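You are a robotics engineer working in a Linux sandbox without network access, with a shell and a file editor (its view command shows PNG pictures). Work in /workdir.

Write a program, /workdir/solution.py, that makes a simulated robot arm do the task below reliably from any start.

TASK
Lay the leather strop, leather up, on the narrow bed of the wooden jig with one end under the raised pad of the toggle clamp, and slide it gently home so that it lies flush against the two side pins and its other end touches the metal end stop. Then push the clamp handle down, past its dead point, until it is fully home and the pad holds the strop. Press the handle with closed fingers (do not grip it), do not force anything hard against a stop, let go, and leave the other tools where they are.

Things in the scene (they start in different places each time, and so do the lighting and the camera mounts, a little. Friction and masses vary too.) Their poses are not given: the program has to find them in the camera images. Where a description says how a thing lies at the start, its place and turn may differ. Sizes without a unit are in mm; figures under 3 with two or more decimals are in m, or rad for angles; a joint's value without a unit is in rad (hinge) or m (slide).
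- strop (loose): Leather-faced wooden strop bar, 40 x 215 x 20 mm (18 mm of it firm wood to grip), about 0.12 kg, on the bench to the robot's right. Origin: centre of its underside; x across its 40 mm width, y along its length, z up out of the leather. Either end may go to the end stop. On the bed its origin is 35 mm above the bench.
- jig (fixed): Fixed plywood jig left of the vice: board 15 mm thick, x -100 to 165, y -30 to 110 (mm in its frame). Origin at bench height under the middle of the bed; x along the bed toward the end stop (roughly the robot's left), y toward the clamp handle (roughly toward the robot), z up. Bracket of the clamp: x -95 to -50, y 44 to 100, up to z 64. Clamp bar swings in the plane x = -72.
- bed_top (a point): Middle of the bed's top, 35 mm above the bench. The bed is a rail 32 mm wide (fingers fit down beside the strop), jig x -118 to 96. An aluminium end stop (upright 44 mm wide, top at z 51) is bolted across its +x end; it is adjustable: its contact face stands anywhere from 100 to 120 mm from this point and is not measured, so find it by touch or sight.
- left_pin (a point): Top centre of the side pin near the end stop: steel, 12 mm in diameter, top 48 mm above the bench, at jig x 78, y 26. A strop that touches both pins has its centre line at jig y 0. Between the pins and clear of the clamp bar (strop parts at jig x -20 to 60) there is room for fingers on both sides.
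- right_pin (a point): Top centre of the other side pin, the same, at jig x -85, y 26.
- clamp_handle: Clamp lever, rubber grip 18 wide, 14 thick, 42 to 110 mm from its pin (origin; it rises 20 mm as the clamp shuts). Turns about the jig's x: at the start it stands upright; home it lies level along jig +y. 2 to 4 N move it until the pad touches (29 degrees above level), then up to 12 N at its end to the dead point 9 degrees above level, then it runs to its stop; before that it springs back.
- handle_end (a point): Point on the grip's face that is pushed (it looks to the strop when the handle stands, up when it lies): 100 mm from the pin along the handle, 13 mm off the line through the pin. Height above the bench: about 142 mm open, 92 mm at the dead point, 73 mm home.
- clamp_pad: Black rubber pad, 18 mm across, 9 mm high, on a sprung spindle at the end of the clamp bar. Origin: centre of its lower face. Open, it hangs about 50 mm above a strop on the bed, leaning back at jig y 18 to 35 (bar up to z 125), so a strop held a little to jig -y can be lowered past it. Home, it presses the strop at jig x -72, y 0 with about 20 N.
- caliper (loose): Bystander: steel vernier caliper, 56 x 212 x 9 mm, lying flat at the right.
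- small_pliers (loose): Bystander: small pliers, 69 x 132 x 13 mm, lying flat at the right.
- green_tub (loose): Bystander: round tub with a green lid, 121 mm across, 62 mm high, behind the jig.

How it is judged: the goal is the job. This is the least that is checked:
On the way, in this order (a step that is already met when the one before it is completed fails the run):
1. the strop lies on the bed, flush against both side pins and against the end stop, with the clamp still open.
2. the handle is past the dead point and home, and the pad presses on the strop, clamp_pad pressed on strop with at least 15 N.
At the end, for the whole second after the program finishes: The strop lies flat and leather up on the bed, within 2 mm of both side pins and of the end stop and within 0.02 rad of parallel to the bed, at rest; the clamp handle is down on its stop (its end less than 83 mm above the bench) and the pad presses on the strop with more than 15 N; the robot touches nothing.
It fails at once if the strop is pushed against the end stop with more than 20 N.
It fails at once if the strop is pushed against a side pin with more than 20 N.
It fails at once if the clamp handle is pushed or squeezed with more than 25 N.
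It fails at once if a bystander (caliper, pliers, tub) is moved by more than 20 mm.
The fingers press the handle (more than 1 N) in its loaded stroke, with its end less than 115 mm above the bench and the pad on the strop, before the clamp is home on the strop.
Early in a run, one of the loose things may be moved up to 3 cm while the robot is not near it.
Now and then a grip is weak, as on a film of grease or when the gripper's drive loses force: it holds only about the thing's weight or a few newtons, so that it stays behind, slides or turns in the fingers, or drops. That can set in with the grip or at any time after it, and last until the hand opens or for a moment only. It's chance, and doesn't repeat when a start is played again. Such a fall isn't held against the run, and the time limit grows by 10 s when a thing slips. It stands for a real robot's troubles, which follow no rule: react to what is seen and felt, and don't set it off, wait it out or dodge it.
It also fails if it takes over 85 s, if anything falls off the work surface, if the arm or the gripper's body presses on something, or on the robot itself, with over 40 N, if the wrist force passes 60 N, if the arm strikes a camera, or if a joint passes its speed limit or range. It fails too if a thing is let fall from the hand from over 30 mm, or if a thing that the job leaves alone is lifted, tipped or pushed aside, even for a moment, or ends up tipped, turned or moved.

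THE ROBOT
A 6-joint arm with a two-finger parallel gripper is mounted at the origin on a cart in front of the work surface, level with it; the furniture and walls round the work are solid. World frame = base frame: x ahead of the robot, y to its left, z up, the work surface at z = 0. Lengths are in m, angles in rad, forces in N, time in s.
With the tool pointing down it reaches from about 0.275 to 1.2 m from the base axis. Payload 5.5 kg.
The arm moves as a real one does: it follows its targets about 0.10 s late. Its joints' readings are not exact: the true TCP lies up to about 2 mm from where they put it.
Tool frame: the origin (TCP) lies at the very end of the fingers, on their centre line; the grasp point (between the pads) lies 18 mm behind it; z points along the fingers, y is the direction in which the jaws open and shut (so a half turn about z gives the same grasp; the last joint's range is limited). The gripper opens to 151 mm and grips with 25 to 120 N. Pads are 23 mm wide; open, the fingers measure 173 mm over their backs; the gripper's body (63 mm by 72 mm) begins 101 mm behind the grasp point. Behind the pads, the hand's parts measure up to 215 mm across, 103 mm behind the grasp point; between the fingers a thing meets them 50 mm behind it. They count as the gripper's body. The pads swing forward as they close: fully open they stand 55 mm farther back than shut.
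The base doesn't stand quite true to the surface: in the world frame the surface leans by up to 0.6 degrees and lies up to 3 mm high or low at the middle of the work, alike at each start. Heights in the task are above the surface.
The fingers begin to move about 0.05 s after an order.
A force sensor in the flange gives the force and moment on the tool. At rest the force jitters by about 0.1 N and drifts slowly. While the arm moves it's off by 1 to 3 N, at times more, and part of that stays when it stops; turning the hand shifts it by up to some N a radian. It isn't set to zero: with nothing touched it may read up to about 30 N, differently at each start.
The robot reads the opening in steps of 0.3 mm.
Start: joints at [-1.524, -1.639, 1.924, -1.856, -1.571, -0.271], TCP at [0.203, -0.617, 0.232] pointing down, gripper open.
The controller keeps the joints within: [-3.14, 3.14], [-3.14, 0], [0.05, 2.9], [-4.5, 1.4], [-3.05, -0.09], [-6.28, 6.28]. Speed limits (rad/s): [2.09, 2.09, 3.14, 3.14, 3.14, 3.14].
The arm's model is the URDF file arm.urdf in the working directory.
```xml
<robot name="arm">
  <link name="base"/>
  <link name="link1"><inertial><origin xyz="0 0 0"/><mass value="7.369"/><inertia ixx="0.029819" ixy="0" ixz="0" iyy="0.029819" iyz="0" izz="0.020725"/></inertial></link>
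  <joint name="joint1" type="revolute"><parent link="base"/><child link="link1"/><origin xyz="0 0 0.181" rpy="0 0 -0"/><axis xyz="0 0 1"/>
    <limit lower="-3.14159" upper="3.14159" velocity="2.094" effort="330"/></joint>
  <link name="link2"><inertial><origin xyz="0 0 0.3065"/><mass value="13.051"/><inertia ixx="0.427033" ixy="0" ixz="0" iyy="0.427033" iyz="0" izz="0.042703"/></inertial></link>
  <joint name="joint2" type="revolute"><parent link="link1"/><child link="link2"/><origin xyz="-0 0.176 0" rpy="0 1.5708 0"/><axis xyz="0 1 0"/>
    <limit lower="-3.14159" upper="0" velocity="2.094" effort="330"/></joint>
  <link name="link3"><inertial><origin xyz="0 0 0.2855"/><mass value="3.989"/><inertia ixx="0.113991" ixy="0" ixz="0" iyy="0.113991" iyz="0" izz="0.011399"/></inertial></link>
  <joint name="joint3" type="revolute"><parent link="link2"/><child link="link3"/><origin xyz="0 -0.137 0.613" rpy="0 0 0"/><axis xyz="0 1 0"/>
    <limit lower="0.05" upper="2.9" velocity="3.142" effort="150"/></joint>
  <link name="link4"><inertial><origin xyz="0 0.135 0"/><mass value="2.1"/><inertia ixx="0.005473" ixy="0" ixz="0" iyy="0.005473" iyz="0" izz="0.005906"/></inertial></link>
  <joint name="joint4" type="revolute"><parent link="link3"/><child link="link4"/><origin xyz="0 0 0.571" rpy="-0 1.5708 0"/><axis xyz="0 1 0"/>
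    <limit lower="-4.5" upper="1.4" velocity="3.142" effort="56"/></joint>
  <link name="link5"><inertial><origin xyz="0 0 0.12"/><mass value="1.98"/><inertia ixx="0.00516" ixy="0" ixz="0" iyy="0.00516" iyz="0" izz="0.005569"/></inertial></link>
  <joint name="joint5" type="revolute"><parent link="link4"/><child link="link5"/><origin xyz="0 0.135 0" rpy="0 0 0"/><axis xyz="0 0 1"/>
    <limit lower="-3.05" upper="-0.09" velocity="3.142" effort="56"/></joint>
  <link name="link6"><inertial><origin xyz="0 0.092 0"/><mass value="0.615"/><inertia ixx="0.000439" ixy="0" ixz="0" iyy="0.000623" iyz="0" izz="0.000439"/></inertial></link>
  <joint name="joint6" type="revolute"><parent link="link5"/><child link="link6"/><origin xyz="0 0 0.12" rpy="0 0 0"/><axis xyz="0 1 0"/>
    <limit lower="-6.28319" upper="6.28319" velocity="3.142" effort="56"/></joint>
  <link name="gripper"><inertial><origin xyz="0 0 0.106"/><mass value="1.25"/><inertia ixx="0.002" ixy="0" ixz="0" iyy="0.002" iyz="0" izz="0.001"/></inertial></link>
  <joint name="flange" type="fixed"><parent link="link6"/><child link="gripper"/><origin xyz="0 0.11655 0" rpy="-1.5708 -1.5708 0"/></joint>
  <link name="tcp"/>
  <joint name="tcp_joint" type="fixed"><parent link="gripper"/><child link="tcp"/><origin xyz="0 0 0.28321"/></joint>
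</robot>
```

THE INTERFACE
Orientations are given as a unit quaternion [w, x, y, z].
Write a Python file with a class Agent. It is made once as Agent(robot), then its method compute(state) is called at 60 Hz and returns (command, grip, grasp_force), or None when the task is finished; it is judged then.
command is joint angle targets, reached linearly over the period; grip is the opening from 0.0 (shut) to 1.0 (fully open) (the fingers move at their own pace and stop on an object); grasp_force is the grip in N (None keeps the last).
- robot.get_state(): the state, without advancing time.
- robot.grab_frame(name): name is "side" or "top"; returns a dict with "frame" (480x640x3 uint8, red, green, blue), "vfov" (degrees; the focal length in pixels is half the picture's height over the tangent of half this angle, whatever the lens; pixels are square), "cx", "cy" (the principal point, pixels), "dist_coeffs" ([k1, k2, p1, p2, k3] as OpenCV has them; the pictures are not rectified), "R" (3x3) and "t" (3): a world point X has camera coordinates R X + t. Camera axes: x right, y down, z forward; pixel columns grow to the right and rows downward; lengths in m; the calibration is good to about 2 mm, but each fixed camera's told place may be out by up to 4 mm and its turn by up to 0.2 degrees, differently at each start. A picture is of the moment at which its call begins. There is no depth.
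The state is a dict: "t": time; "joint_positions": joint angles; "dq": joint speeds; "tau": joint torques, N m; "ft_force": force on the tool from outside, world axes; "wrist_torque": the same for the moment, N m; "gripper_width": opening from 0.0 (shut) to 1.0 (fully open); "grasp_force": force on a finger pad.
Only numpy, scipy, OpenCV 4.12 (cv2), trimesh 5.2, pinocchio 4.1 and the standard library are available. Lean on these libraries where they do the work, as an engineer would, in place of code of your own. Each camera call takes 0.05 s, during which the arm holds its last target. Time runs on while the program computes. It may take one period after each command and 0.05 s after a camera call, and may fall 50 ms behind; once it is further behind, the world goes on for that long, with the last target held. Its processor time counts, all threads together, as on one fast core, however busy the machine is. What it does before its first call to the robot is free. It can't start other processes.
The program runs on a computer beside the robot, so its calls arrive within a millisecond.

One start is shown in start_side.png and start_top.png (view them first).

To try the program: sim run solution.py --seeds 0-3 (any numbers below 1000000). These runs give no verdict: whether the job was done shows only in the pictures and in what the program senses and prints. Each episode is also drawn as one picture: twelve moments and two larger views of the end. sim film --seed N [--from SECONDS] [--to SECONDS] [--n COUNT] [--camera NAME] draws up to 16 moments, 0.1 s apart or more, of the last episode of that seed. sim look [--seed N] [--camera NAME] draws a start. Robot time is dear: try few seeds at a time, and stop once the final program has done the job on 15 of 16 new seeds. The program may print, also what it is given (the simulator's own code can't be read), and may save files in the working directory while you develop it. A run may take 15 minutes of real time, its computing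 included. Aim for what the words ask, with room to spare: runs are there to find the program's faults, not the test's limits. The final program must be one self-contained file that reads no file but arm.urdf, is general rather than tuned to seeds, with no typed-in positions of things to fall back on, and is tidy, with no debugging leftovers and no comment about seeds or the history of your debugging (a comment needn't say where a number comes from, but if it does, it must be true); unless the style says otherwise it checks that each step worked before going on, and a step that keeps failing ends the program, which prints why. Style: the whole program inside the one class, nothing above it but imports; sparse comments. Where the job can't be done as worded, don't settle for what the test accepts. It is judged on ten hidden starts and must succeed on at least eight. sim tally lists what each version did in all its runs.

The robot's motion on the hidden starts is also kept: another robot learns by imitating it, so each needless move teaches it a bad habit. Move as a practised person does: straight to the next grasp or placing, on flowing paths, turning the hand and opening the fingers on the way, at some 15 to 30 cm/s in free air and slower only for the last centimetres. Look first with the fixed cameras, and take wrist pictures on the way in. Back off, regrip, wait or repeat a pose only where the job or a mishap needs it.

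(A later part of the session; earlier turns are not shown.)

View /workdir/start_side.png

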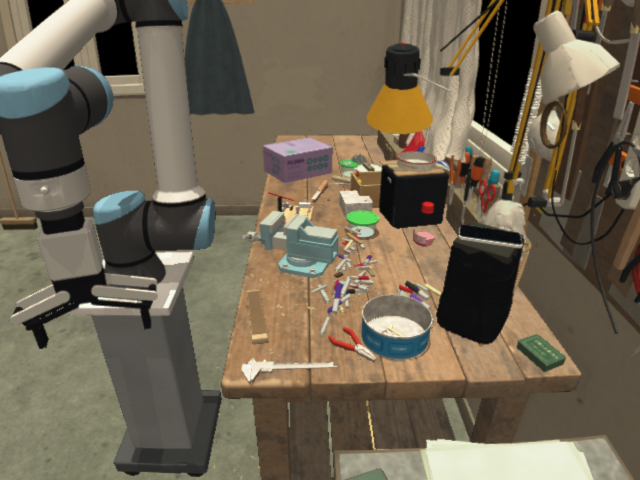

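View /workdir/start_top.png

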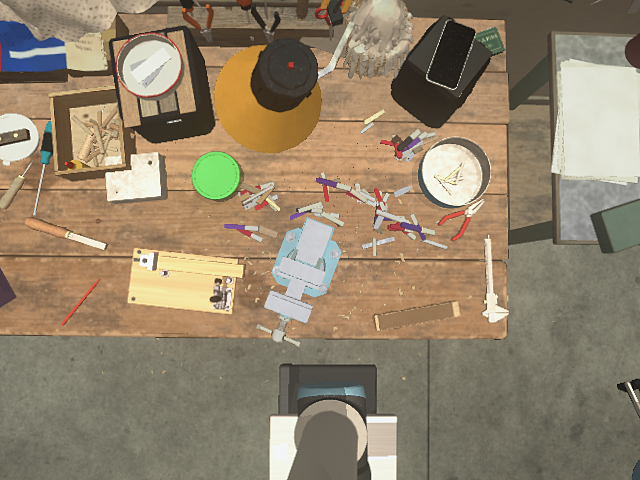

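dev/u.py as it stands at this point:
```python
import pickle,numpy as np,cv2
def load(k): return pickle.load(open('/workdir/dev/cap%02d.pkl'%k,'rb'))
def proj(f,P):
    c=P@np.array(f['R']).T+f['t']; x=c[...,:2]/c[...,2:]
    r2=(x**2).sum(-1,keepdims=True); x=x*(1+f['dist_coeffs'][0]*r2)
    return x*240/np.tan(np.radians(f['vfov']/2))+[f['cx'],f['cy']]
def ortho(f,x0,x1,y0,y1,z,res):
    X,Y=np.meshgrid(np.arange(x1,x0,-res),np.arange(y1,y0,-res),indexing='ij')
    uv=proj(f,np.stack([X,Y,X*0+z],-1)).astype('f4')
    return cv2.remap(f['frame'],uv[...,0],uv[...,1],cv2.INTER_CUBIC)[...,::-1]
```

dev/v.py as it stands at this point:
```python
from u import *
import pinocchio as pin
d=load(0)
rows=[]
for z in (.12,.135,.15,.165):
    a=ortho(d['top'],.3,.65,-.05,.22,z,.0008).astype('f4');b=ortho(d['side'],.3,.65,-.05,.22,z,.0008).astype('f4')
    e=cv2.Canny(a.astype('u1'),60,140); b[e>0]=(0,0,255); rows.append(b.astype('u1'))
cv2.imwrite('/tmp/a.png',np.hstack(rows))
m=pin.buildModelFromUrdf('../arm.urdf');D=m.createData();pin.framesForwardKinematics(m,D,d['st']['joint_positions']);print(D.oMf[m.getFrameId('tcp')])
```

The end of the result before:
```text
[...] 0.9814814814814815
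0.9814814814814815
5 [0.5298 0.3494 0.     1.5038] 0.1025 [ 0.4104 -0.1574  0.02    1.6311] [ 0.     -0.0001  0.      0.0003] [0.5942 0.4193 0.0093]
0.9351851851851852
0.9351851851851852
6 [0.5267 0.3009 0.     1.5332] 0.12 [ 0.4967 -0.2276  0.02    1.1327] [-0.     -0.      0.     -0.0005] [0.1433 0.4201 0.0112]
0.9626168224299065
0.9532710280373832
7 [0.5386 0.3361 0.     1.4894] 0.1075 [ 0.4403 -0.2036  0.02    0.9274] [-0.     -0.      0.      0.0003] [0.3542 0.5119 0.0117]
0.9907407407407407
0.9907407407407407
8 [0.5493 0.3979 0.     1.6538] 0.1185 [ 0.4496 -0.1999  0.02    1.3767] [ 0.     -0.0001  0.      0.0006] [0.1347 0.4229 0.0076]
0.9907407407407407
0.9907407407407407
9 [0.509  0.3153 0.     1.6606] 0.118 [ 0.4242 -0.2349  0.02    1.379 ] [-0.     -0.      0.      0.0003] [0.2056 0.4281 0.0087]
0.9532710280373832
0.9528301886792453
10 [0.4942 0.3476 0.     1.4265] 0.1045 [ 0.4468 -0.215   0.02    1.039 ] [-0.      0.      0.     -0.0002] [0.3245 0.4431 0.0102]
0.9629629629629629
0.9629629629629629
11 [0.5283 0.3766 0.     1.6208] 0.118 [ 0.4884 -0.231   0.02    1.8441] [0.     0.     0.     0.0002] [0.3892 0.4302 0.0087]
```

```bash
cd /workdir; cat > dev/go.sh <<'E'
cd /workdir; cat solution.py dev/wrap.py > trial.py; sim run trial.py --seeds $1
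E
cat > dev/pl.py <<'E'
import sys,pickle,numpy as np,pinocchio as pin,cv2
np.set_printoptions(suppress=True,precision=2,linewidth=220)
m=pin.buildModelFromUrdf('/workdir/arm.urdf');D=m.createData()
def get(tag):
    d=pickle.load(open('/workdir/dev/log_%s.pkl'%tag,'rb'));L=d['L'];j=d['jig'];c,s=np.cos(j[3]),np.sin(j[3]);R=np.array([[c,-s,0],[s,c,0],[0,0,1]])
    for l in L:
        pin.framesForwardKinematics(m,D,l['q']);l['p']=(D.oMf[m.getFrameId('tcp')].translation-j[:3])@R*1e3;l['c']=(l['cmd'][:3]-j[:3])@R*1e3
        f=l['F']-L[0]['F'];l['f']=f[:3]@R;l['m']=f[3:]@R
    return d
def plot(d,t0,t1,out):
    L=[l for l in d['L'] if t0<=l['t']<=t1];t=np.array([l['t'] for l in L]);im=np.full((1200,1700,3),255,'u1');X=((t-t[0])/(t[-1]-t[0])*1620+70).astype(int)
    for r,(n,Y) in enumerate([('pos',[l['p'] for l in L]),('F',[l['f'] for l in L]),('M',[l['m'] for l in L]),('w,g',[(l['w']*151,l['g']) for l in L])]):
        Y=np.array(Y);lo,hi=Y.min(),Y.max();py=lambda v:(r*300+285-(v-lo)/(hi-lo+1e-9)*270)
        st=10**np.floor(np.log10((hi-lo+1e-3)/2.5));st*=2 if (hi-lo)/st>12 else 1
        for v in np.arange(np.ceil(lo/st)*st,hi,st): cv2.line(im,(70,int(py(v))),(1690,int(py(v))),(225,)*3);cv2.putText(im,'%g'%round(v,3),(5,int(py(v))+4),0,.4,(0,0,0))
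        for k in range(Y.shape[1]): cv2.polylines(im,[np.c_[X,py(Y[:,k])].astype('i4')],False,[(0,0,255),(0,160,0),(255,0,0)][k],1,cv2.LINE_AA)
        cv2.putText(im,n,(75,r*300+20),0,.6,(0,0,0))
    for s in range(int(t[0])+1,int(t[-1])+1): cv2.putText(im,str(s),(int(np.interp(s,t,X)),1198),0,.4,(0,0,0))
    k=0
    for i in range(1,len(L)):
        if L[i]['mark']!=L[i-1]['mark']: k+=1;cv2.line(im,(X[i],0),(X[i],1190),(200,200,200));cv2.putText(im,L[i]['mark'][-16:],(X[i],305+12*(k%4)),0,.35,(0,0,0))
    cv2.imwrite(out,im)
if __name__=='__main__':
    d=get(sys.argv[1]);t0,t1=map(float,sys.argv[2:4])
    if len(sys.argv)>4:
        for l in [l for l in d['L'] if t0<=l['t']<=t1][::int(sys.argv[4])]: print('%.2f'%l['t'],l['c'],l['p'],l['f'],l['m'],'%.1f %.1f'%(l['w']*151,l['g']),l['mark'])
    else: plot(d,t0,t1,'/tmp/p.png')
E
bash dev/go.sh 0
```

```text
seed 0: ran (26.65 s, 0.68 s of it while the program computed)
  peaks (forces smoothed over 0.04 s; joint_speed as a share of its limit): {'wrist_N': 13.99, 'joint_speed': 0.31}
  printed:
    [0.49651558 0.32266528 0.         1.62086271] 0.11400000000000002 [ 0.41320312 -0.14026136  0.          1.24101912]
    True [-0.0055     -0.012       0.03526667]
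    True [-0.0055      0.00183333  0.03526667]
    True [0.00783333 0.00183333 0.03526667]
    True [-0.072       0.16418786  0.07243998]
    log 32267
seed 0 drawn, picture: /workdir/pics/film_13_0.png
1 run
```

View /workdir/pics/film_13_0.png

```bash
cd /workdir/dev; python3 pl.py 32267 0 30
```

View /tmp/p.png

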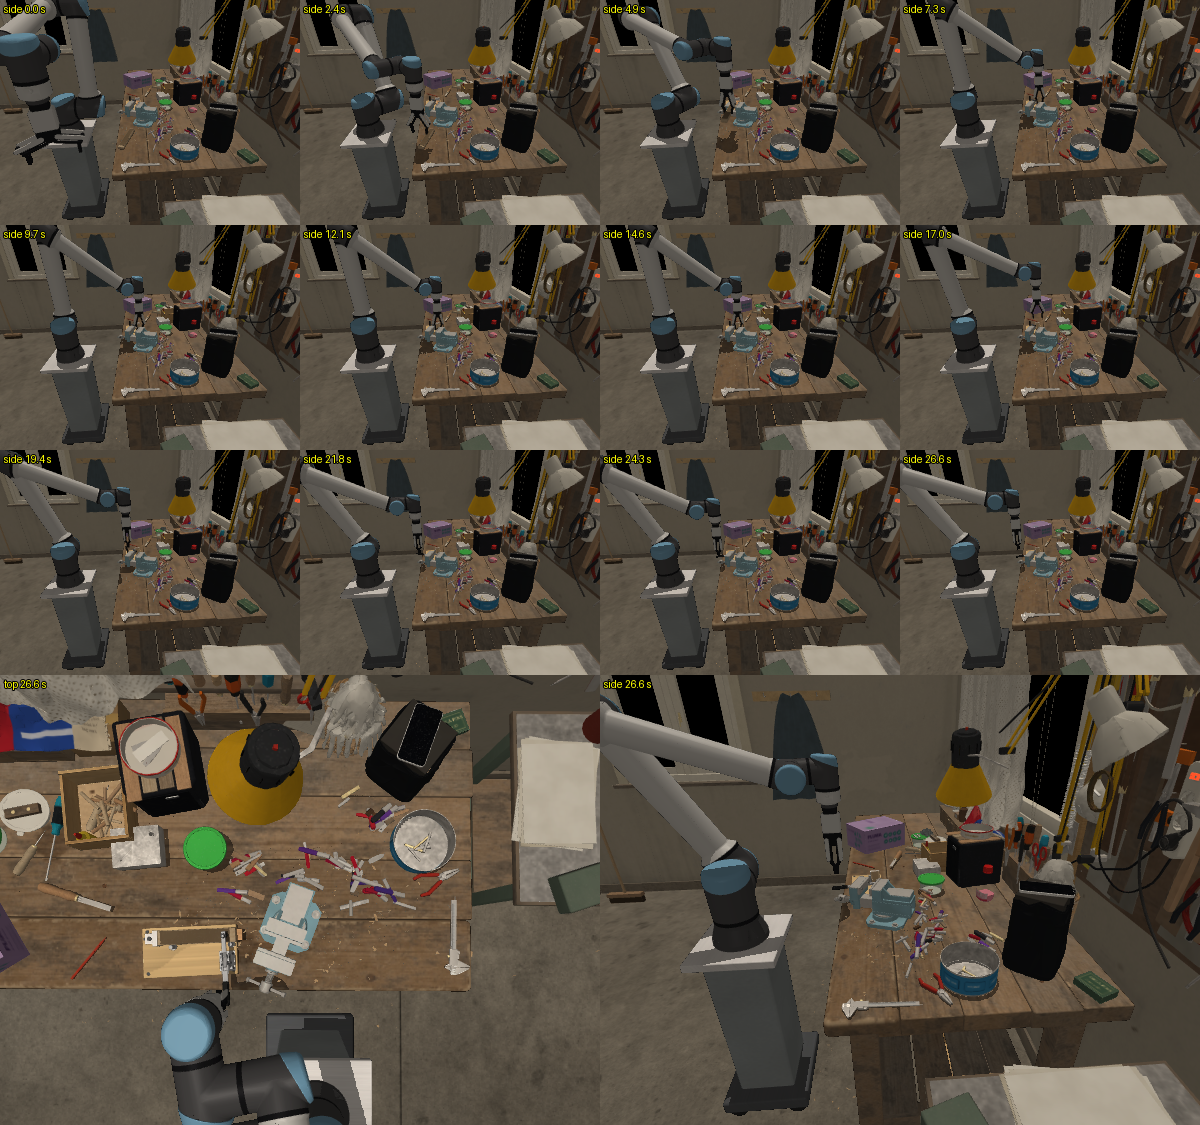

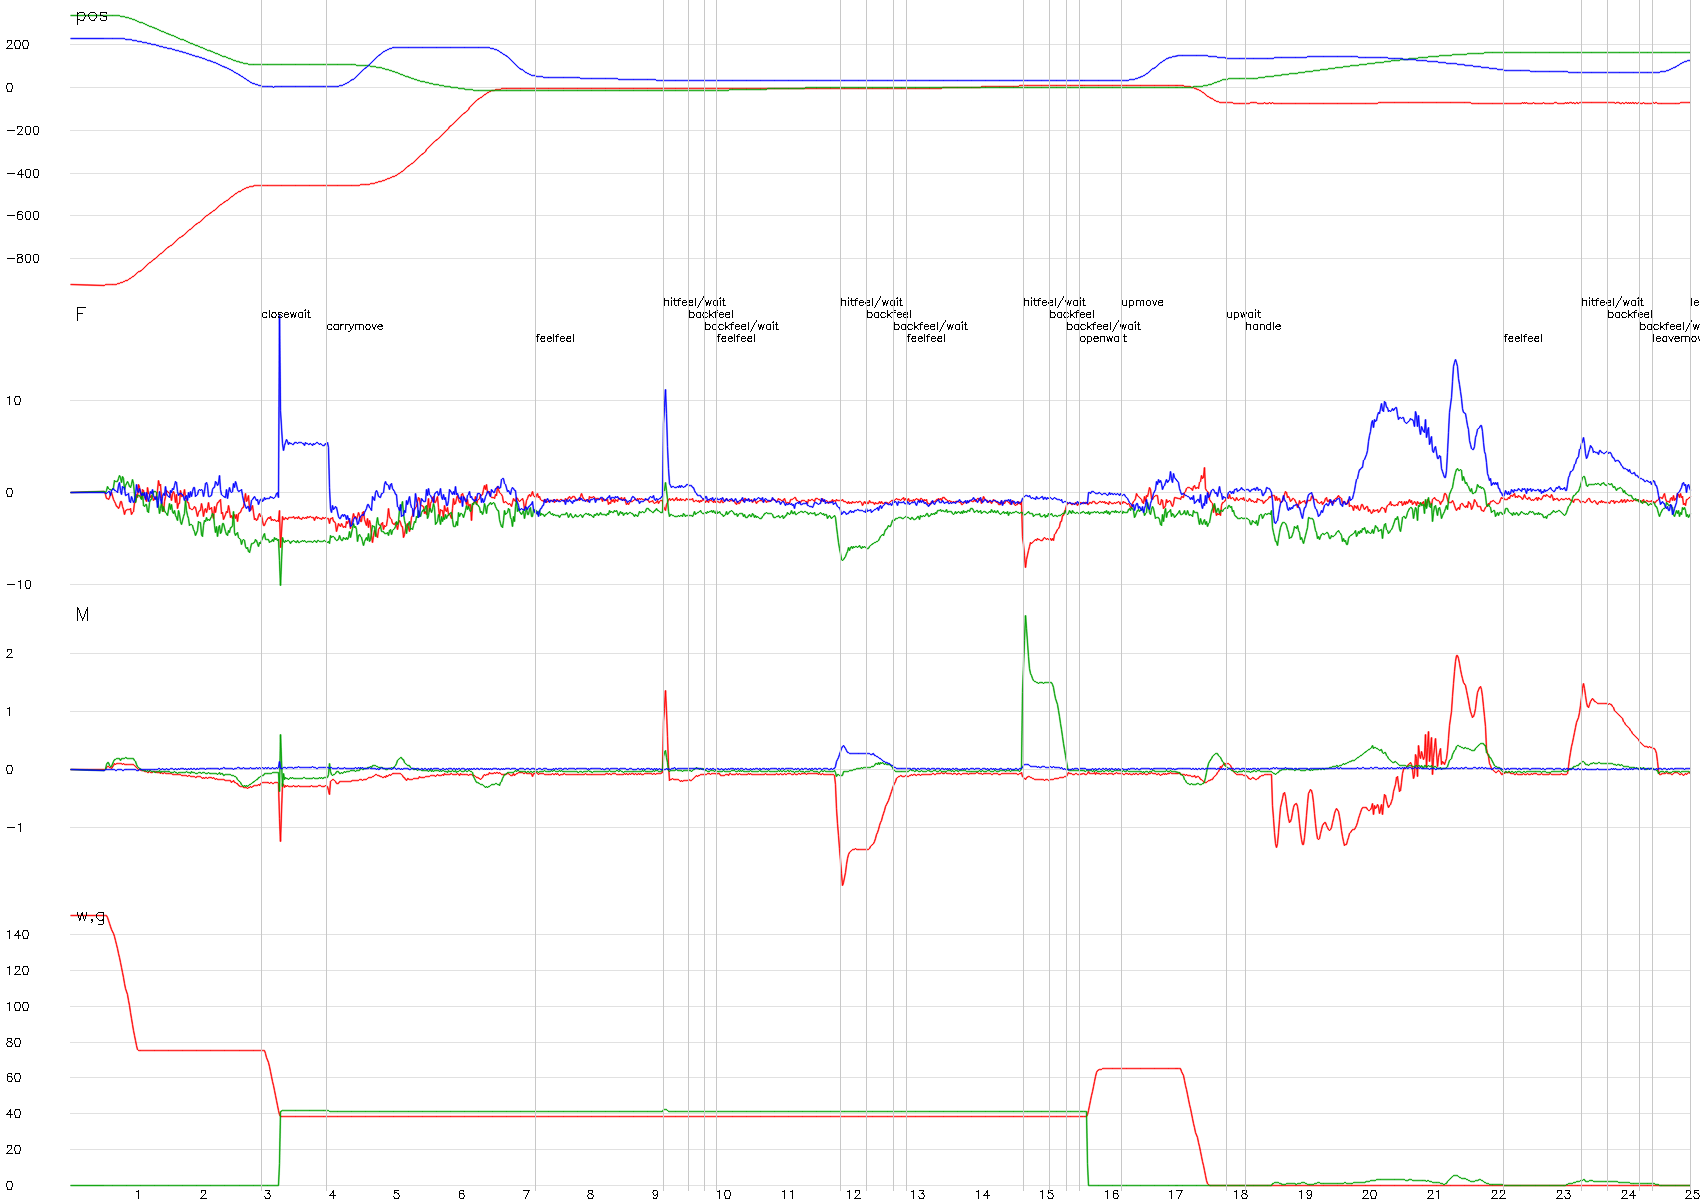

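```bash
cd /workdir/dev; python3 pl.py 32267 2.9 3.5 2; python3 pl.py 32267 9.05 9.4 1;python3 pl.py 32267 11.7 13 3; python3 pl.py 32267 14.55 15.8 3; python3 pl.py 32267 18.3 24 5; cat > vw.py <<'E'
import sys;from u import *
d=pickle.load(open('log_%s.pkl'%sys.argv[1],'rb'));j=d['jig']
y0,y1=(map(float,sys.argv[2:4]) if len(sys.argv)>2 else (j[1]-.2,j[1]+.2))
ims=[]
for t,n,q,v in d['V']:
    im=ortho(v,.28,.64,y0,y1,.055,(y1-y0)/560).copy();cv2.putText(im,'%.1f %s'%(t,n),(5,20),0,.6,(0,0,255),2);ims.append(im)
while len(ims)%3: ims.append(ims[0]*0)
cv2.imwrite('/tmp/a.png',np.vstack([np.hstack(ims[i:i+3]) for i in range(0,len(ims),3)]))
E
python3 vw.py 32267
```

View /tmp/a.png

```text
2.90 [-458.18  106.38    3.89] [-459.03  107.12   12.47] [-2.87 -5.54 -0.73] [-0.26 -0.16  0.02] 75.0 0.0 approachmove
2.93 [-458.18  106.38    3.28] [-458.52  106.84    9.24] [-2.27 -5.41 -0.92] [-0.27 -0.13  0.03] 75.0 0.0 approachmove
2.97 [-458.18  106.38    3.  ] [-458.16  106.76    6.65] [-2.43 -5.2  -0.65] [-0.24 -0.09  0.03] 75.0 0.0 closewait
3.00 [-458.18  106.38    3.  ] [-457.99  106.73    4.87] [-3.55 -4.59 -0.88] [-0.22 -0.09  0.02] 75.0 0.0 closewait
3.03 [-458.18  106.38    3.  ] [-457.88  106.71    3.76] [-3.21 -5.12 -0.76] [-0.22 -0.06  0.03] 73.5 0.0 closewait
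3.07 [-458.18  106.38    3.  ] [-457.93  106.63    3.29] [-2.71 -5.05 -0.58] [-0.22 -0.07  0.03] 68.7 0.0 closewait
3.10 [-458.18  106.38    3.  ] [-457.97  106.57    3.05] [-2.62 -5.29 -0.38] [-0.22 -0.06  0.03] 63.3 0.0 closewait
3.13 [-458.18  106.38    3.  ] [-458.03  106.52    2.95] [-2.85 -5.02 -0.47] [-0.23 -0.04  0.03] 58.0 0.0 closewait
3.17 [-458.18  106.38    3.  ] [-458.08  106.45    2.95] [-2.92 -4.89 -0.51] [-0.22 -0.04  0.03] 52.6 0.0 closewait
3.20 [-458.18  106.38    3.  ] [-458.11  106.44    2.94] [-3.11 -5.01 -0.11] [-0.22 -0.05  0.04] 47.3 0.0 closewait
3.23 [-458.18  106.38    3.  ] [-458.13  106.41    2.96] [-3.09 -5.06 -0.46] [-0.23 -0.05  0.03] 42.0 0.0 closewait
3.27 [-458.18  106.38    3.  ] [-458.35  106.17    3.22] [ -5.98 -10.01   8.89] [-1.23  0.61  0.02] 38.2 40.9 closewait
3.30 [-458.18  106.38    3.  ] [-458.54  105.99    3.38] [-2.87 -5.28  4.55] [-0.26 -0.06  0.03] 38.2 41.6 closewait
3.33 [-458.18  106.38    3.  ] [-458.52  106.      3.36] [-2.67 -5.22  5.46] [-0.27 -0.14  0.03] 38.2 41.7 closewait
3.37 [-458.18  106.38    3.  ] [-458.51  105.99    3.36] [-2.91 -5.17  5.59] [-0.27 -0.15  0.03] 38.2 41.7 closewait
3.40 [-458.18  106.38    3.  ] [-458.53  106.      3.37] [-2.71 -5.3   5.44] [-0.28 -0.15  0.04] 38.2 41.7 closewait
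3.43 [-458.18  106.38    3.  ] [-458.54  105.99    3.37] [-2.73 -5.28  5.37] [-0.28 -0.15  0.04] 38.2 41.7 closewait
3.47 [-458.18  106.38    3.  ] [-458.53  105.99    3.37] [-2.61 -5.13  5.21] [-0.27 -0.15  0.03] 38.2 41.7 closewait
3.50 [-458.18  106.38    3.  ] [-458.53  105.99    3.37] [-2.65 -5.36  5.42] [-0.29 -0.15  0.04] 38.2 41.7 closewait
9.05 [ -5.5  -12.    35.07] [ -5.53 -11.91  35.88] [-1.13 -1.88 -0.76] [-0.06 -0.02  0.02] 38.2 41.0 feelfeel
9.07 [ -5.5  -12.    34.93] [ -5.53 -11.89  35.72] [-1.07 -1.9  -0.8 ] [-0.08 -0.02  0.01] 38.2 41.0 feelfeel
9.08 [ -5.5 -12.   34.8] [ -5.52 -11.91  35.61] [-1.03 -1.67 -0.57] [-0.07 -0.02  0.02] 38.2 41.0 feelfeel
9.10 [ -5.5  -12.    34.67] [ -5.52 -11.9   35.47] [-0.8  -1.88 -0.74] [-0.06 -0.01  0.01] 38.2 41.0 feelfeel
9.12 [ -5.5  -12.    34.53] [ -5.52 -11.91  35.34] [-1.12 -1.91 -0.76] [-0.06 -0.03  0.01] 38.2 41.0 feelfeel
9.13 [ -5.5 -12.   34.4] [ -5.52 -11.91  35.2 ] [-0.92 -2.08 -0.63] [-0.06 -0.02  0.01] 38.2 41.0 feelfeel
9.15 [ -5.5  -12.    34.27] [ -5.53 -11.91  35.07] [-0.88 -2.16 -0.6 ] [-0.06 -0.02  0.01] 38.2 41.0 feelfeel
9.17 [ -5.5  -12.    34.13] [ -5.51 -11.9   34.93] [-0.8  -2.08 -0.34] [-0.04 -0.02  0.01] 38.2 41.0 feelfeel
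9.18 [ -5.5 -12.   34.8] [ -5.52 -11.91  34.81] [-1.45  0.1   7.5 ] [0.84 0.23 0.01] 38.2 42.1 hitfeel/wait
9.20 [ -5.5 -12.   34.8] [ -5.5  -11.99  34.76] [-1.7   0.28  9.28] [1.06 0.31 0.01] 38.2 42.1 hitfeel/wait
9.22 [ -5.5 -12.   34.8] [ -5.49 -12.09  34.75] [-1.93  1.07 11.19] [1.38 0.33 0.01] 38.2 42.3 hitfeel/wait
9.23 [ -5.5 -12.   34.8] [ -5.46 -12.17  34.78] [-1.27  0.24  8.61] [1.03 0.22 0.02] 38.2 42.1 hitfeel/wait
9.25 [ -5.5 -12.   34.8] [ -5.45 -12.2   34.81] [-1.02 -0.74  5.04] [0.57 0.12 0.01] 38.2 41.6 hitfeel/wait
9.27 [ -5.5 -12.   34.8] [ -5.45 -12.21  34.84] [-0.72 -2.03  2.66] [ 0.09 -0.01  0.02] 38.2 41.4 hitfeel/wait
9.28 [ -5.5 -12.   34.8] [ -5.46 -12.18  34.85] [-0.62 -2.54  1.05] [-0.19 -0.04  0.01] 38.2 41.2 hitfeel/wait
9.30 [ -5.5 -12.   34.8] [ -5.45 -12.16  34.85] [-0.83 -2.38  0.78] [-0.17 -0.01  0.01] 38.2 41.2 hitfeel/wait
9.32 [ -5.5 -12.   34.8] [ -5.47 -12.16  34.86] [-0.76 -2.36  0.58] [-0.17 -0.02  0.02] 38.2 41.2 hitfeel/wait
9.33 [ -5.5 -12.   34.8] [ -5.47 -12.14  34.88] [-0.63 -2.43  0.69] [-0.16 -0.02  0.02] 38.2 41.2 hitfeel/wait
9.35 [ -5.5 -12.   34.8] [ -5.48 -12.13  34.87] [-0.82 -2.51  0.67] [-0.16 -0.01  0.02] 38.2 41.2 hitfeel/wait
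9.37 [ -5.5 -12.   34.8] [ -5.48 -12.11  34.87] [-0.82 -2.57  0.63] [-0.17 -0.    0.03] 38.2 41.2 hitfeel/wait
9.38 [ -5.5 -12.   34.8] [ -5.49 -12.1   34.86] [-0.53 -2.58  0.6 ] [-0.18 -0.    0.01] 38.2 41.2 hitfeel/wait
9.40 [ -5.5 -12.   34.8] [ -5.48 -12.09  34.86] [-0.78 -2.55  0.73] [-0.17 -0.01  0.02] 38.2 41.2 hitfeel/wait
11.70 [-5.5   1.6  35.27] [-5.53  0.81 35.18] [-0.91 -2.32 -1.14] [-0.08 -0.03  0.02] 38.2 41.0 feelfeel
11.75 [-5.5   2.   35.27] [-5.53  1.22 35.18] [-1.17 -2.58 -1.01] [-0.08 -0.03  0.01] 38.2 41.0 feelfeel
11.80 [-5.5   2.4  35.27] [-5.53  1.61 35.18] [-0.7  -2.63 -0.93] [-0.07 -0.02  0.01] 38.2 41.0 feelfeel
11.85 [-5.5   2.8  35.27] [-5.52  2.01 35.17] [-0.95 -2.7  -1.1 ] [-0.26 -0.04  0.06] 38.2 41.0 feelfeel
11.90 [-5.5   3.2  35.27] [-5.5   2.23 35.27] [-0.83 -5.43 -1.64] [-1.13 -0.09  0.22] 38.2 41.0 feelfeel
11.95 [-5.5   2.67 35.27] [-5.48  2.4  35.4 ] [-0.87 -7.22 -2.36] [-1.79 -0.09  0.36] 38.2 41.0 hitfeel/wait
12.00 [-5.5   2.67 35.27] [-5.47  2.43 35.5 ] [-0.99 -6.87 -2.12] [-1.77 -0.03  0.37] 38.2 41.0 hitfeel/wait
12.05 [-5.5   2.67 35.27] [-5.49  2.32 35.49] [-0.94 -5.95 -2.25] [-1.47 -0.03  0.29] 38.2 41.0 hitfeel/wait
12.10 [-5.5   2.67 35.27] [-5.5   2.31 35.46] [-1.14 -5.84 -2.14] [-1.4  -0.01  0.28] 38.2 41.0 hitfeel/wait
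12.15 [-5.5   2.67 35.27] [-5.52  2.29 35.45] [-1.03 -5.92 -1.94] [-1.37  0.01  0.28] 38.2 41.0 hitfeel/wait
12.20 [-5.5   2.67 35.27] [-5.51  2.32 35.41] [-1.04 -5.98 -1.86] [-1.38  0.03  0.27] 38.2 41.1 hitfeel/wait
12.25 [-5.5   2.67 35.27] [-5.51  2.29 35.44] [-1.02 -5.99 -1.91] [-1.38  0.03  0.28] 38.2 41.1 hitfeel/wait
12.30 [-5.5   2.67 35.27] [-5.51  2.3  35.43] [-0.99 -5.78 -2.06] [-1.37  0.04  0.28] 38.2 41.1 hitfeel/wait
12.35 [-5.5   2.6  35.27] [-5.51  2.3  35.42] [-1.16 -6.02 -2.02] [-1.38  0.04  0.29] 38.2 41.1 backfeel
12.40 [-5.5   2.5  35.27] [-5.52  2.3  35.42] [-1.03 -5.68 -1.84] [-1.33  0.05  0.26] 38.2 41.1 backfeel
12.45 [-5.5   2.4  35.27] [-5.53  2.26 35.41] [-1.22 -5.39 -1.78] [-1.23  0.07  0.25] 38.2 41.1 backfeel
12.50 [-5.5   2.3  35.27] [-5.54  2.22 35.38] [-1.14 -5.29 -1.63] [-1.08  0.09  0.23] 38.2 41.1 backfeel
12.55 [-5.5   2.2  35.27] [-5.55  2.16 35.37] [-1.2  -4.77 -1.42] [-0.91  0.12  0.19] 38.2 41.1 backfeel
12.60 [-5.5   2.1  35.27] [-5.54  2.11 35.35] [-1.18 -4.65 -1.37] [-0.76  0.11  0.15] 38.2 41.1 backfeel
12.65 [-5.5   2.   35.27] [-5.55  2.08 35.3 ] [-1.06 -4.   -1.18] [-0.59  0.09  0.12] 38.2 41.1 backfeel
12.70 [-5.5   1.9  35.27] [-5.53  2.03 35.3 ] [-0.97 -3.62 -1.2 ] [-0.42  0.07  0.1 ] 38.2 41.1 backfeel
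12.75 [-5.5   1.83 35.27] [-5.53  1.98 35.26] [-0.88 -2.93 -0.88] [-0.27  0.    0.06] 38.2 41.1 backfeel/wait
12.80 [-5.5   1.83 35.27] [-5.51  1.94 35.24] [-0.56 -2.84 -1.01] [-0.16 -0.02  0.03] 38.2 41.1 backfeel/wait
12.85 [-5.5   1.83 35.27] [-5.52  1.93 35.21] [-0.71 -2.63 -1.06] [-0.11 -0.03  0.03] 38.2 41.1 backfeel/wait
12.90 [-5.5   1.83 35.27] [-5.52  1.93 35.19] [-0.53 -2.78 -0.99] [-0.12 -0.03  0.02] 38.2 41.1 backfeel/wait
12.95 [-5.37  1.83 35.27] [-5.52  1.92 35.19] [-0.68 -2.56 -1.21] [-0.1  -0.03  0.03] 38.2 41.1 feelfeel
13.00 [-4.97  1.83 35.27] [-5.49  1.94 35.18] [-0.95 -2.81 -1.22] [-0.1  -0.    0.02] 38.2 41.1 feelfeel
14.55 [ 7.43  1.83 35.27] [ 6.52  1.93 35.18] [-1.08 -2.1  -0.99] [-0.07 -0.01  0.01] 38.2 41.1 feelfeel
14.60 [ 7.83  1.83 35.27] [ 6.92  1.94 35.18] [-0.86 -2.17 -0.89] [-0.07 -0.02  0.01] 38.2 41.1 feelfeel
14.65 [ 8.23  1.83 35.27] [ 7.32  1.93 35.19] [-1.25 -2.04 -1.05] [-0.06 -0.01  0.01] 38.2 41.1 feelfeel
14.70 [ 8.63  1.83 35.27] [ 7.72  1.92 35.19] [-1.14 -2.26 -1.06] [-0.07 -0.02  0.02] 38.2 41.1 feelfeel
14.75 [ 9.03  1.83 35.27] [ 8.08  1.93 35.18] [-4.71 -2.15 -0.65] [-0.12  1.34  0.05] 38.2 41.2 feelfeel
14.80 [ 8.37  1.83 35.27] [ 8.16  1.91 35.14] [-8.06 -2.38 -0.31] [-0.16  2.67  0.1 ] 38.2 41.2 hitfeel/wait
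14.85 [ 8.37  1.83 35.27] [ 8.07  1.88 35.15] [-5.86 -2.28 -0.3 ] [-0.12  1.75  0.07] 38.2 41.2 hitfeel/wait
14.90 [ 8.37  1.83 35.27] [ 8.01  1.87 35.14] [-5.4  -2.22 -0.45] [-0.14  1.58  0.05] 38.2 41.2 hitfeel/wait
14.95 [ 8.37  1.83 35.27] [ 8.    1.86 35.16] [-5.1  -2.36 -0.69] [-0.16  1.52  0.05] 38.2 41.2 hitfeel/wait
15.00 [ 8.37  1.83 35.27] [ 8.02  1.88 35.16] [-5.08 -2.39 -0.62] [-0.17  1.49  0.05] 38.2 41.2 hitfeel/wait
15.05 [ 8.37  1.83 35.27] [ 8.02  1.88 35.16] [-5.13 -2.54 -0.45] [-0.17  1.51  0.06] 38.2 41.2 hitfeel/wait
15.10 [ 8.37  1.83 35.27] [ 8.01  1.88 35.16] [-4.93 -2.66 -0.53] [-0.17  1.5   0.04] 38.2 41.2 hitfeel/wait
15.15 [ 8.37  1.83 35.27] [ 8.01  1.87 35.16] [-5.03 -2.22 -0.65] [-0.18  1.5   0.05] 38.2 41.2 hitfeel/wait
15.20 [ 8.27  1.83 35.27] [ 8.01  1.88 35.16] [-5.18 -2.29 -0.58] [-0.18  1.51  0.04] 38.2 41.2 backfeel
15.25 [ 8.17  1.83 35.27] [ 7.99  1.9  35.15] [-4.48 -2.44 -0.47] [-0.15  1.33  0.05] 38.2 41.2 backfeel
15.30 [ 8.07  1.83 35.27] [ 7.98  1.87 35.18] [-3.83 -2.48 -0.78] [-0.14  1.02  0.03] 38.2 41.2 backfeel
15.35 [ 7.97  1.83 35.27] [ 7.96  1.88 35.18] [-3.09 -2.35 -0.69] [-0.13  0.69  0.03] 38.2 41.2 backfeel
15.40 [ 7.87  1.83 35.27] [ 7.92  1.9  35.18] [-2.06 -2.29 -0.93] [-0.12  0.35  0.02] 38.2 41.2 backfeel
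15.45 [ 7.83  1.83 35.27] [ 7.91  1.92 35.18] [-1.1  -2.38 -1.05] [-0.09  0.04  0.01] 38.2 41.1 backfeel/wait
15.50 [ 7.83  1.83 35.27] [ 7.86  1.92 35.19] [-1.27 -2.27 -1.15] [-0.06 -0.01  0.01] 38.2 41.1 backfeel/wait
15.55 [ 7.83  1.83 35.27] [ 7.82  1.91 35.19] [-1.3  -2.13 -1.24] [-0.08 -0.01  0.02] 38.2 41.1 backfeel/wait
15.60 [ 7.83  1.83 35.27] [ 7.82  1.93 35.19] [-1.41 -2.11 -0.98] [-0.08 -0.01  0.02] 38.2 41.1 backfeel/wait
15.70 [ 7.83  1.83 35.27] [ 7.82  1.92 35.18] [-1.12 -2.05 -1.05] [-0.07 -0.01  0.03] 38.2 41.1 openwait
15.75 [ 7.83  1.83 35.27] [ 7.81  1.93 35.18] [-1.26 -2.2  -1.13] [-0.06 -0.01  0.01] 39.7 12.0 openwait
15.80 [ 7.83  1.83 35.27] [ 7.81  1.89 35.21] [-1.01 -2.09 -0.06] [-0.07 -0.01  0.01] 47.1 0.0 openwait
18.30 [-72.    45.61 137.29] [-71.98  43.26 137.05] [-0.92 -3.47  0.39] [-0.15 -0.03  0.01] -0.0 0.0 handle
18.38 [-72.    48.91 137.68] [-72.    44.98 137.2 ] [-0.59 -3.5   0.61] [-0.16 -0.02  0.02] -0.0 0.0 handle
18.47 [-72.    52.21 138.16] [-72.    47.87 137.54] [-0.86 -2.76 -0.26] [-0.1  -0.03  0.02] -0.0 0.0 handle
18.55 [-72.    55.46 138.84] [-72.01  51.12 138.  ] [-0.61 -2.24  0.45] [-0.08 -0.03  0.02] 0.0 0.0 handle
18.63 [-72.    58.65 139.82] [-72.    54.37 138.61] [-0.31 -4.27 -2.47] [-0.84 -0.07  0.03] -0.0 0.9 handle
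18.72 [-72.    61.85 140.72] [-72.03  57.45 139.51] [-0.65 -4.98 -2.34] [-1.08 -0.04  0.03] -0.0 1.2 handle
18.80 [-72.    65.08 141.53] [-72.01  60.72 140.42] [-0.22 -3.19 -0.74] [-0.39  0.    0.02] -0.0 0.4 handle
18.88 [-72.    68.33 142.25] [-72.02  63.91 141.28] [-0.65 -4.92 -1.61] [-0.91  0.    0.03] -0.0 0.9 handle
18.97 [-72.    71.6  142.89] [-72.01  67.15 142.04] [-0.71 -3.7  -1.35] [-0.59 -0.01  0.03] -0.0 0.6 handle
19.05 [-72.    74.88 143.43] [-72.01  70.39 142.71] [-1.19 -5.11 -2.02] [-1.08 -0.01  0.02] -0.0 1.1 handle
19.13 [-72.    78.18 143.88] [-72.02  73.6  143.31] [-1.13 -4.58 -1.58] [-1.   -0.01  0.03] -0.0 1.0 handle
19.22 [-72.    81.49 144.22] [-72.01  77.01 143.75] [-0.41 -2.79  0.08] [-0.35  0.    0.03] -0.0 0.3 handle
19.30 [-72.    84.81 144.45] [-72.02  80.26 144.15] [-0.75 -4.35 -1.77] [-1.08  0.01  0.02] -0.0 1.0 handle
19.38 [-72.    88.14 144.58] [-72.02  83.51 144.45] [-0.95 -4.57 -1.88] [-1.02  0.01  0.02] -0.0 1.0 handle
19.47 [-72.    91.47 144.59] [-72.02  86.86 144.61] [-0.95 -4.27 -1.33] [-0.99  0.02  0.02] -0.0 0.9 handle
19.55 [-72.    94.79 144.49] [-72.03  90.15 144.69] [-0.99 -4.7  -1.36] [-0.91  0.05  0.02] -0.0 0.8 handle
19.63 [-72.    98.11 144.26] [-72.02  93.54 144.6 ] [-0.33 -4.05 -0.58] [-0.71  0.06  0.03] -0.0 0.6 handle
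19.72 [-72.   101.43 143.91] [-72.04  96.8  144.43] [-1.08 -4.98 -0.97] [-1.24  0.1   0.02] -0.0 1.1 handle
19.80 [-72.   104.72 143.43] [-72.03 100.06 144.16] [-0.76 -4.96 -0.99] [-1.17  0.12  0.03] -0.0 1.0 handle
19.88 [-72.   107.99 142.81] [-72.04 103.32 143.77] [-1.37 -4.3   0.28] [-1.02  0.16  0.03] -0.0 1.2 handle
19.97 [-72.   111.23 142.07] [-72.03 106.51 143.31] [-1.88 -4.38  2.49] [-0.79  0.23  0.03] -0.0 1.3 handle
20.05 [-72.   114.44 141.18] [-72.03 109.69 142.69] [-1.78 -3.76  3.64] [-0.64  0.3   0.02] -0.0 1.6 handle
20.13 [-72.   117.61 140.15] [-72.   112.73 142.04] [-2.   -4.36  6.66] [-0.69  0.37  0.04] -0.0 2.3 handle
20.22 [-72.   120.73 138.98] [-72.   115.75 141.23] [-1.9  -3.58  7.71] [-0.68  0.38  0.04] -0.0 2.7 handle
20.30 [-72.   123.79 137.68] [-71.98 118.76 140.23] [-1.56 -4.02  9.66] [-0.59  0.34  0.02] -0.0 3.2 handle
20.38 [-72.   126.78 136.23] [-71.95 121.79 139.03] [-1.6  -4.01  9.28] [-0.53  0.25  0.03] -0.0 3.2 handle
20.47 [-72.   129.71 134.64] [-71.94 124.87 137.59] [-1.38 -3.98  8.92] [-0.56  0.14  0.04] -0.0 3.1 handle
20.55 [-72.   132.55 132.91] [-71.93 127.86 136.01] [-1.33 -2.54  8.47] [-0.11  0.12  0.04] -0.0 2.9 handle
20.63 [-72.   135.31 131.05] [-71.93 130.83 134.24] [-1.41 -2.73  8.16] [-0.07  0.07  0.04] -0.0 2.9 handle
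20.72 [-72.   137.98 129.06] [-71.93 133.68 132.38] [-1.16 -2.12  7.65] [0.07 0.07 0.03] -0.0 2.8 handle
20.80 [-72.   140.55 126.94] [-71.93 136.42 130.4 ] [-1.12 -2.83  7.7 ] [-0.16  0.05  0.03] -0.0 2.7 handle
20.88 [-72.   143.01 124.7 ] [-71.92 139.08 128.28] [-1.2  -1.41  8.35] [0.42 0.07 0.03] 0.0 2.8 handle
20.97 [-72.   145.37 122.35] [-71.93 141.64 126.02] [-1.38 -2.23  6.51] [0.23 0.08 0.02] 0.0 2.5 handle
21.05 [-72.   147.61 119.89] [-71.94 144.14 123.62] [-0.99 -1.47  5.2 ] [0.14 0.05 0.01] 0.0 1.9 handle
21.13 [-72.   149.74 117.33] [-71.96 146.52 121.08] [-0.45 -1.45  4.83] [0.39 0.05 0.02] 0.0 1.6 handle
21.22 [-72.   151.75 114.67] [-71.97 148.81 118.43] [-1.27 -2.05  3.96] [0.36 0.05 0.02] 0.0 1.1 handle
21.30 [-72.   153.63 111.93] [-72.   150.96 115.69] [-0.07 -1.65  1.64] [0.14 0.03 0.02] 0.0 0.7 handle
21.38 [-72.   155.4  109.11] [-71.97 152.73 113.14] [-1.    0.42 10.36] [1.01 0.2  0.02] 0.0 4.0 handle
21.47 [-72.   157.04 106.21] [-71.93 154.25 110.72] [-1.94  2.58 14.2 ] [1.97 0.4  0.04] 0.0 5.4 handle
21.55 [-72.   158.56 103.25] [-71.94 156.04 107.79] [-1.15  2.44 10.2 ] [1.64 0.39 0.04] 0.0 3.9 handle
21.63 [-72.   159.96 100.23] [-71.98 157.75 104.66] [-1.64  0.77  7.33] [1.29 0.37 0.03] 0.0 3.0 handle
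21.72 [-72.   161.23  97.16] [-72.01 159.34 101.48] [-1.56 -0.05  4.75] [0.91 0.34 0.03] 0.0 1.8 handle
21.80 [-72.   162.39  94.03] [-72.01 160.7   98.38] [-1.49  0.86  6.91] [1.33 0.41 0.02] 0.0 2.8 handle
21.88 [-72.   163.42  90.87] [-72.03 161.93  95.22] [-1.99  0.48  5.47] [1.1  0.45 0.02] 0.0 2.0 handle
21.97 [-72.   164.34  87.67] [-72.04 163.05  91.98] [-1.14 -1.27  1.78] [0.23 0.27 0.02] 0.0 0.6 handle
22.05 [-72.   165.13  84.44] [-72.02 163.99  88.77] [-0.97 -1.97  0.89] [-0.02  0.08  0.03] 0.0 0.1 handle
22.13 [-72.   165.83  81.28] [-72.01 164.84  85.53] [-1.02 -2.19  0.48] [-0.03  0.04  0.02] 0.0 0.1 handle
22.22 [-72.   166.02  80.11] [-72.  165.6  82.4] [-0.76 -2.26 -0.2 ] [-0.06 -0.04  0.02] 0.0 0.0 feelfeel
22.30 [-72.   166.02  79.44] [-72.01 166.06  80.49] [-0.27 -2.23 -0.11] [-0.06 -0.04  0.01] 0.0 0.0 feelfeel
22.38 [-72.   166.02  78.77] [-72.02 166.07  79.65] [-0.46 -2.3   0.21] [-0.08 -0.03  0.02] 0.0 0.0 feelfeel
22.47 [-72.   166.02  78.11] [-72.01 166.03  78.98] [-0.47 -2.08  0.16] [-0.08 -0.05  0.01] 0.0 0.0 feelfeel
22.55 [-72.   166.02  77.44] [-71.99 166.03  78.32] [-0.66 -2.2  -0.04] [-0.08 -0.03  0.03] -0.0 0.0 feelfeel
22.63 [-72.   166.02  76.77] [-72.01 166.02  77.66] [-0.8  -2.09  0.18] [-0.07 -0.03  0.02] 0.0 0.0 feelfeel
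22.72 [-72.   166.02  76.11] [-72.   166.03  76.99] [-0.79 -2.31  0.31] [-0.07 -0.03  0.02] -0.0 0.0 feelfeel
22.80 [-72.   166.02  75.44] [-72.   166.03  76.33] [-0.5  -2.35  0.1 ] [-0.08 -0.03  0.01] 0.0 0.0 feelfeel
22.88 [-72.   166.02  74.77] [-72.   166.02  75.66] [-0.34 -2.42  0.26] [-0.08 -0.05  0.01] -0.0 0.0 feelfeel
22.97 [-72.   166.02  74.11] [-72.   166.03  74.99] [-0.79 -1.95  0.17] [-0.07 -0.03  0.01] -0.0 0.0 feelfeel
23.05 [-72.   166.02  73.44] [-72.   166.    74.34] [-0.87 -1.95  0.74] [-0.07 -0.03  0.02] 0.0 0.0 feelfeel
23.13 [-72.   166.02  72.77] [-72.   166.01  73.67] [-0.76 -2.41  0.53] [-0.07 -0.04  0.02] 0.0 0.0 feelfeel
23.22 [-72.   166.02  72.11] [-71.99 165.98  73.04] [-0.63 -1.42  1.9 ] [0.19 0.01 0.02] -0.0 0.8 feelfeel
23.30 [-72.   166.02  71.44] [-72.   166.01  72.38] [-0.76 -0.34  3.1 ] [0.64 0.06 0.01] -0.0 1.3 feelfeel
23.38 [-72.   166.02  70.77] [-71.99 166.05  71.71] [-1.05  0.83  4.79] [1.11 0.11 0.01] -0.0 2.3 feelfeel
23.47 [-72.   166.02  71.44] [-71.99 166.13  71.26] [-1.07  1.32  4.3 ] [1.28 0.09 0.02] -0.0 2.2 hitfeel/wait
23.55 [-72.   166.02  71.44] [-71.99 166.11  71.42] [-0.91  0.93  5.15] [ 1.18  0.11 -0.  ] -0.0 2.4 hitfeel/wait
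23.63 [-72.   166.02  71.44] [-71.98 166.09  71.48] [-1.17  0.92  4.36] [1.16 0.12 0.01] -0.0 2.1 hitfeel/wait
23.72 [-72.   166.02  71.44] [-71.99 166.09  71.49] [-0.84  0.97  4.37] [1.14 0.11 0.01] -0.0 2.1 hitfeel/wait
23.80 [-72.   166.02  71.47] [-71.98 166.08  71.49] [-1.03  0.89  4.47] [1.15 0.12 0.01] -0.0 2.1 backfeel
23.88 [-72.   166.02  71.64] [-71.99 166.1   71.5 ] [-0.91  0.78  3.81] [1.1 0.1 0. ] -0.0 1.9 backfeel
23.97 [-72.   166.02  71.81] [-71.99 166.1   71.62] [-0.89  0.47  3.47] [0.97 0.09 0.01] -0.0 1.7 backfeel
```

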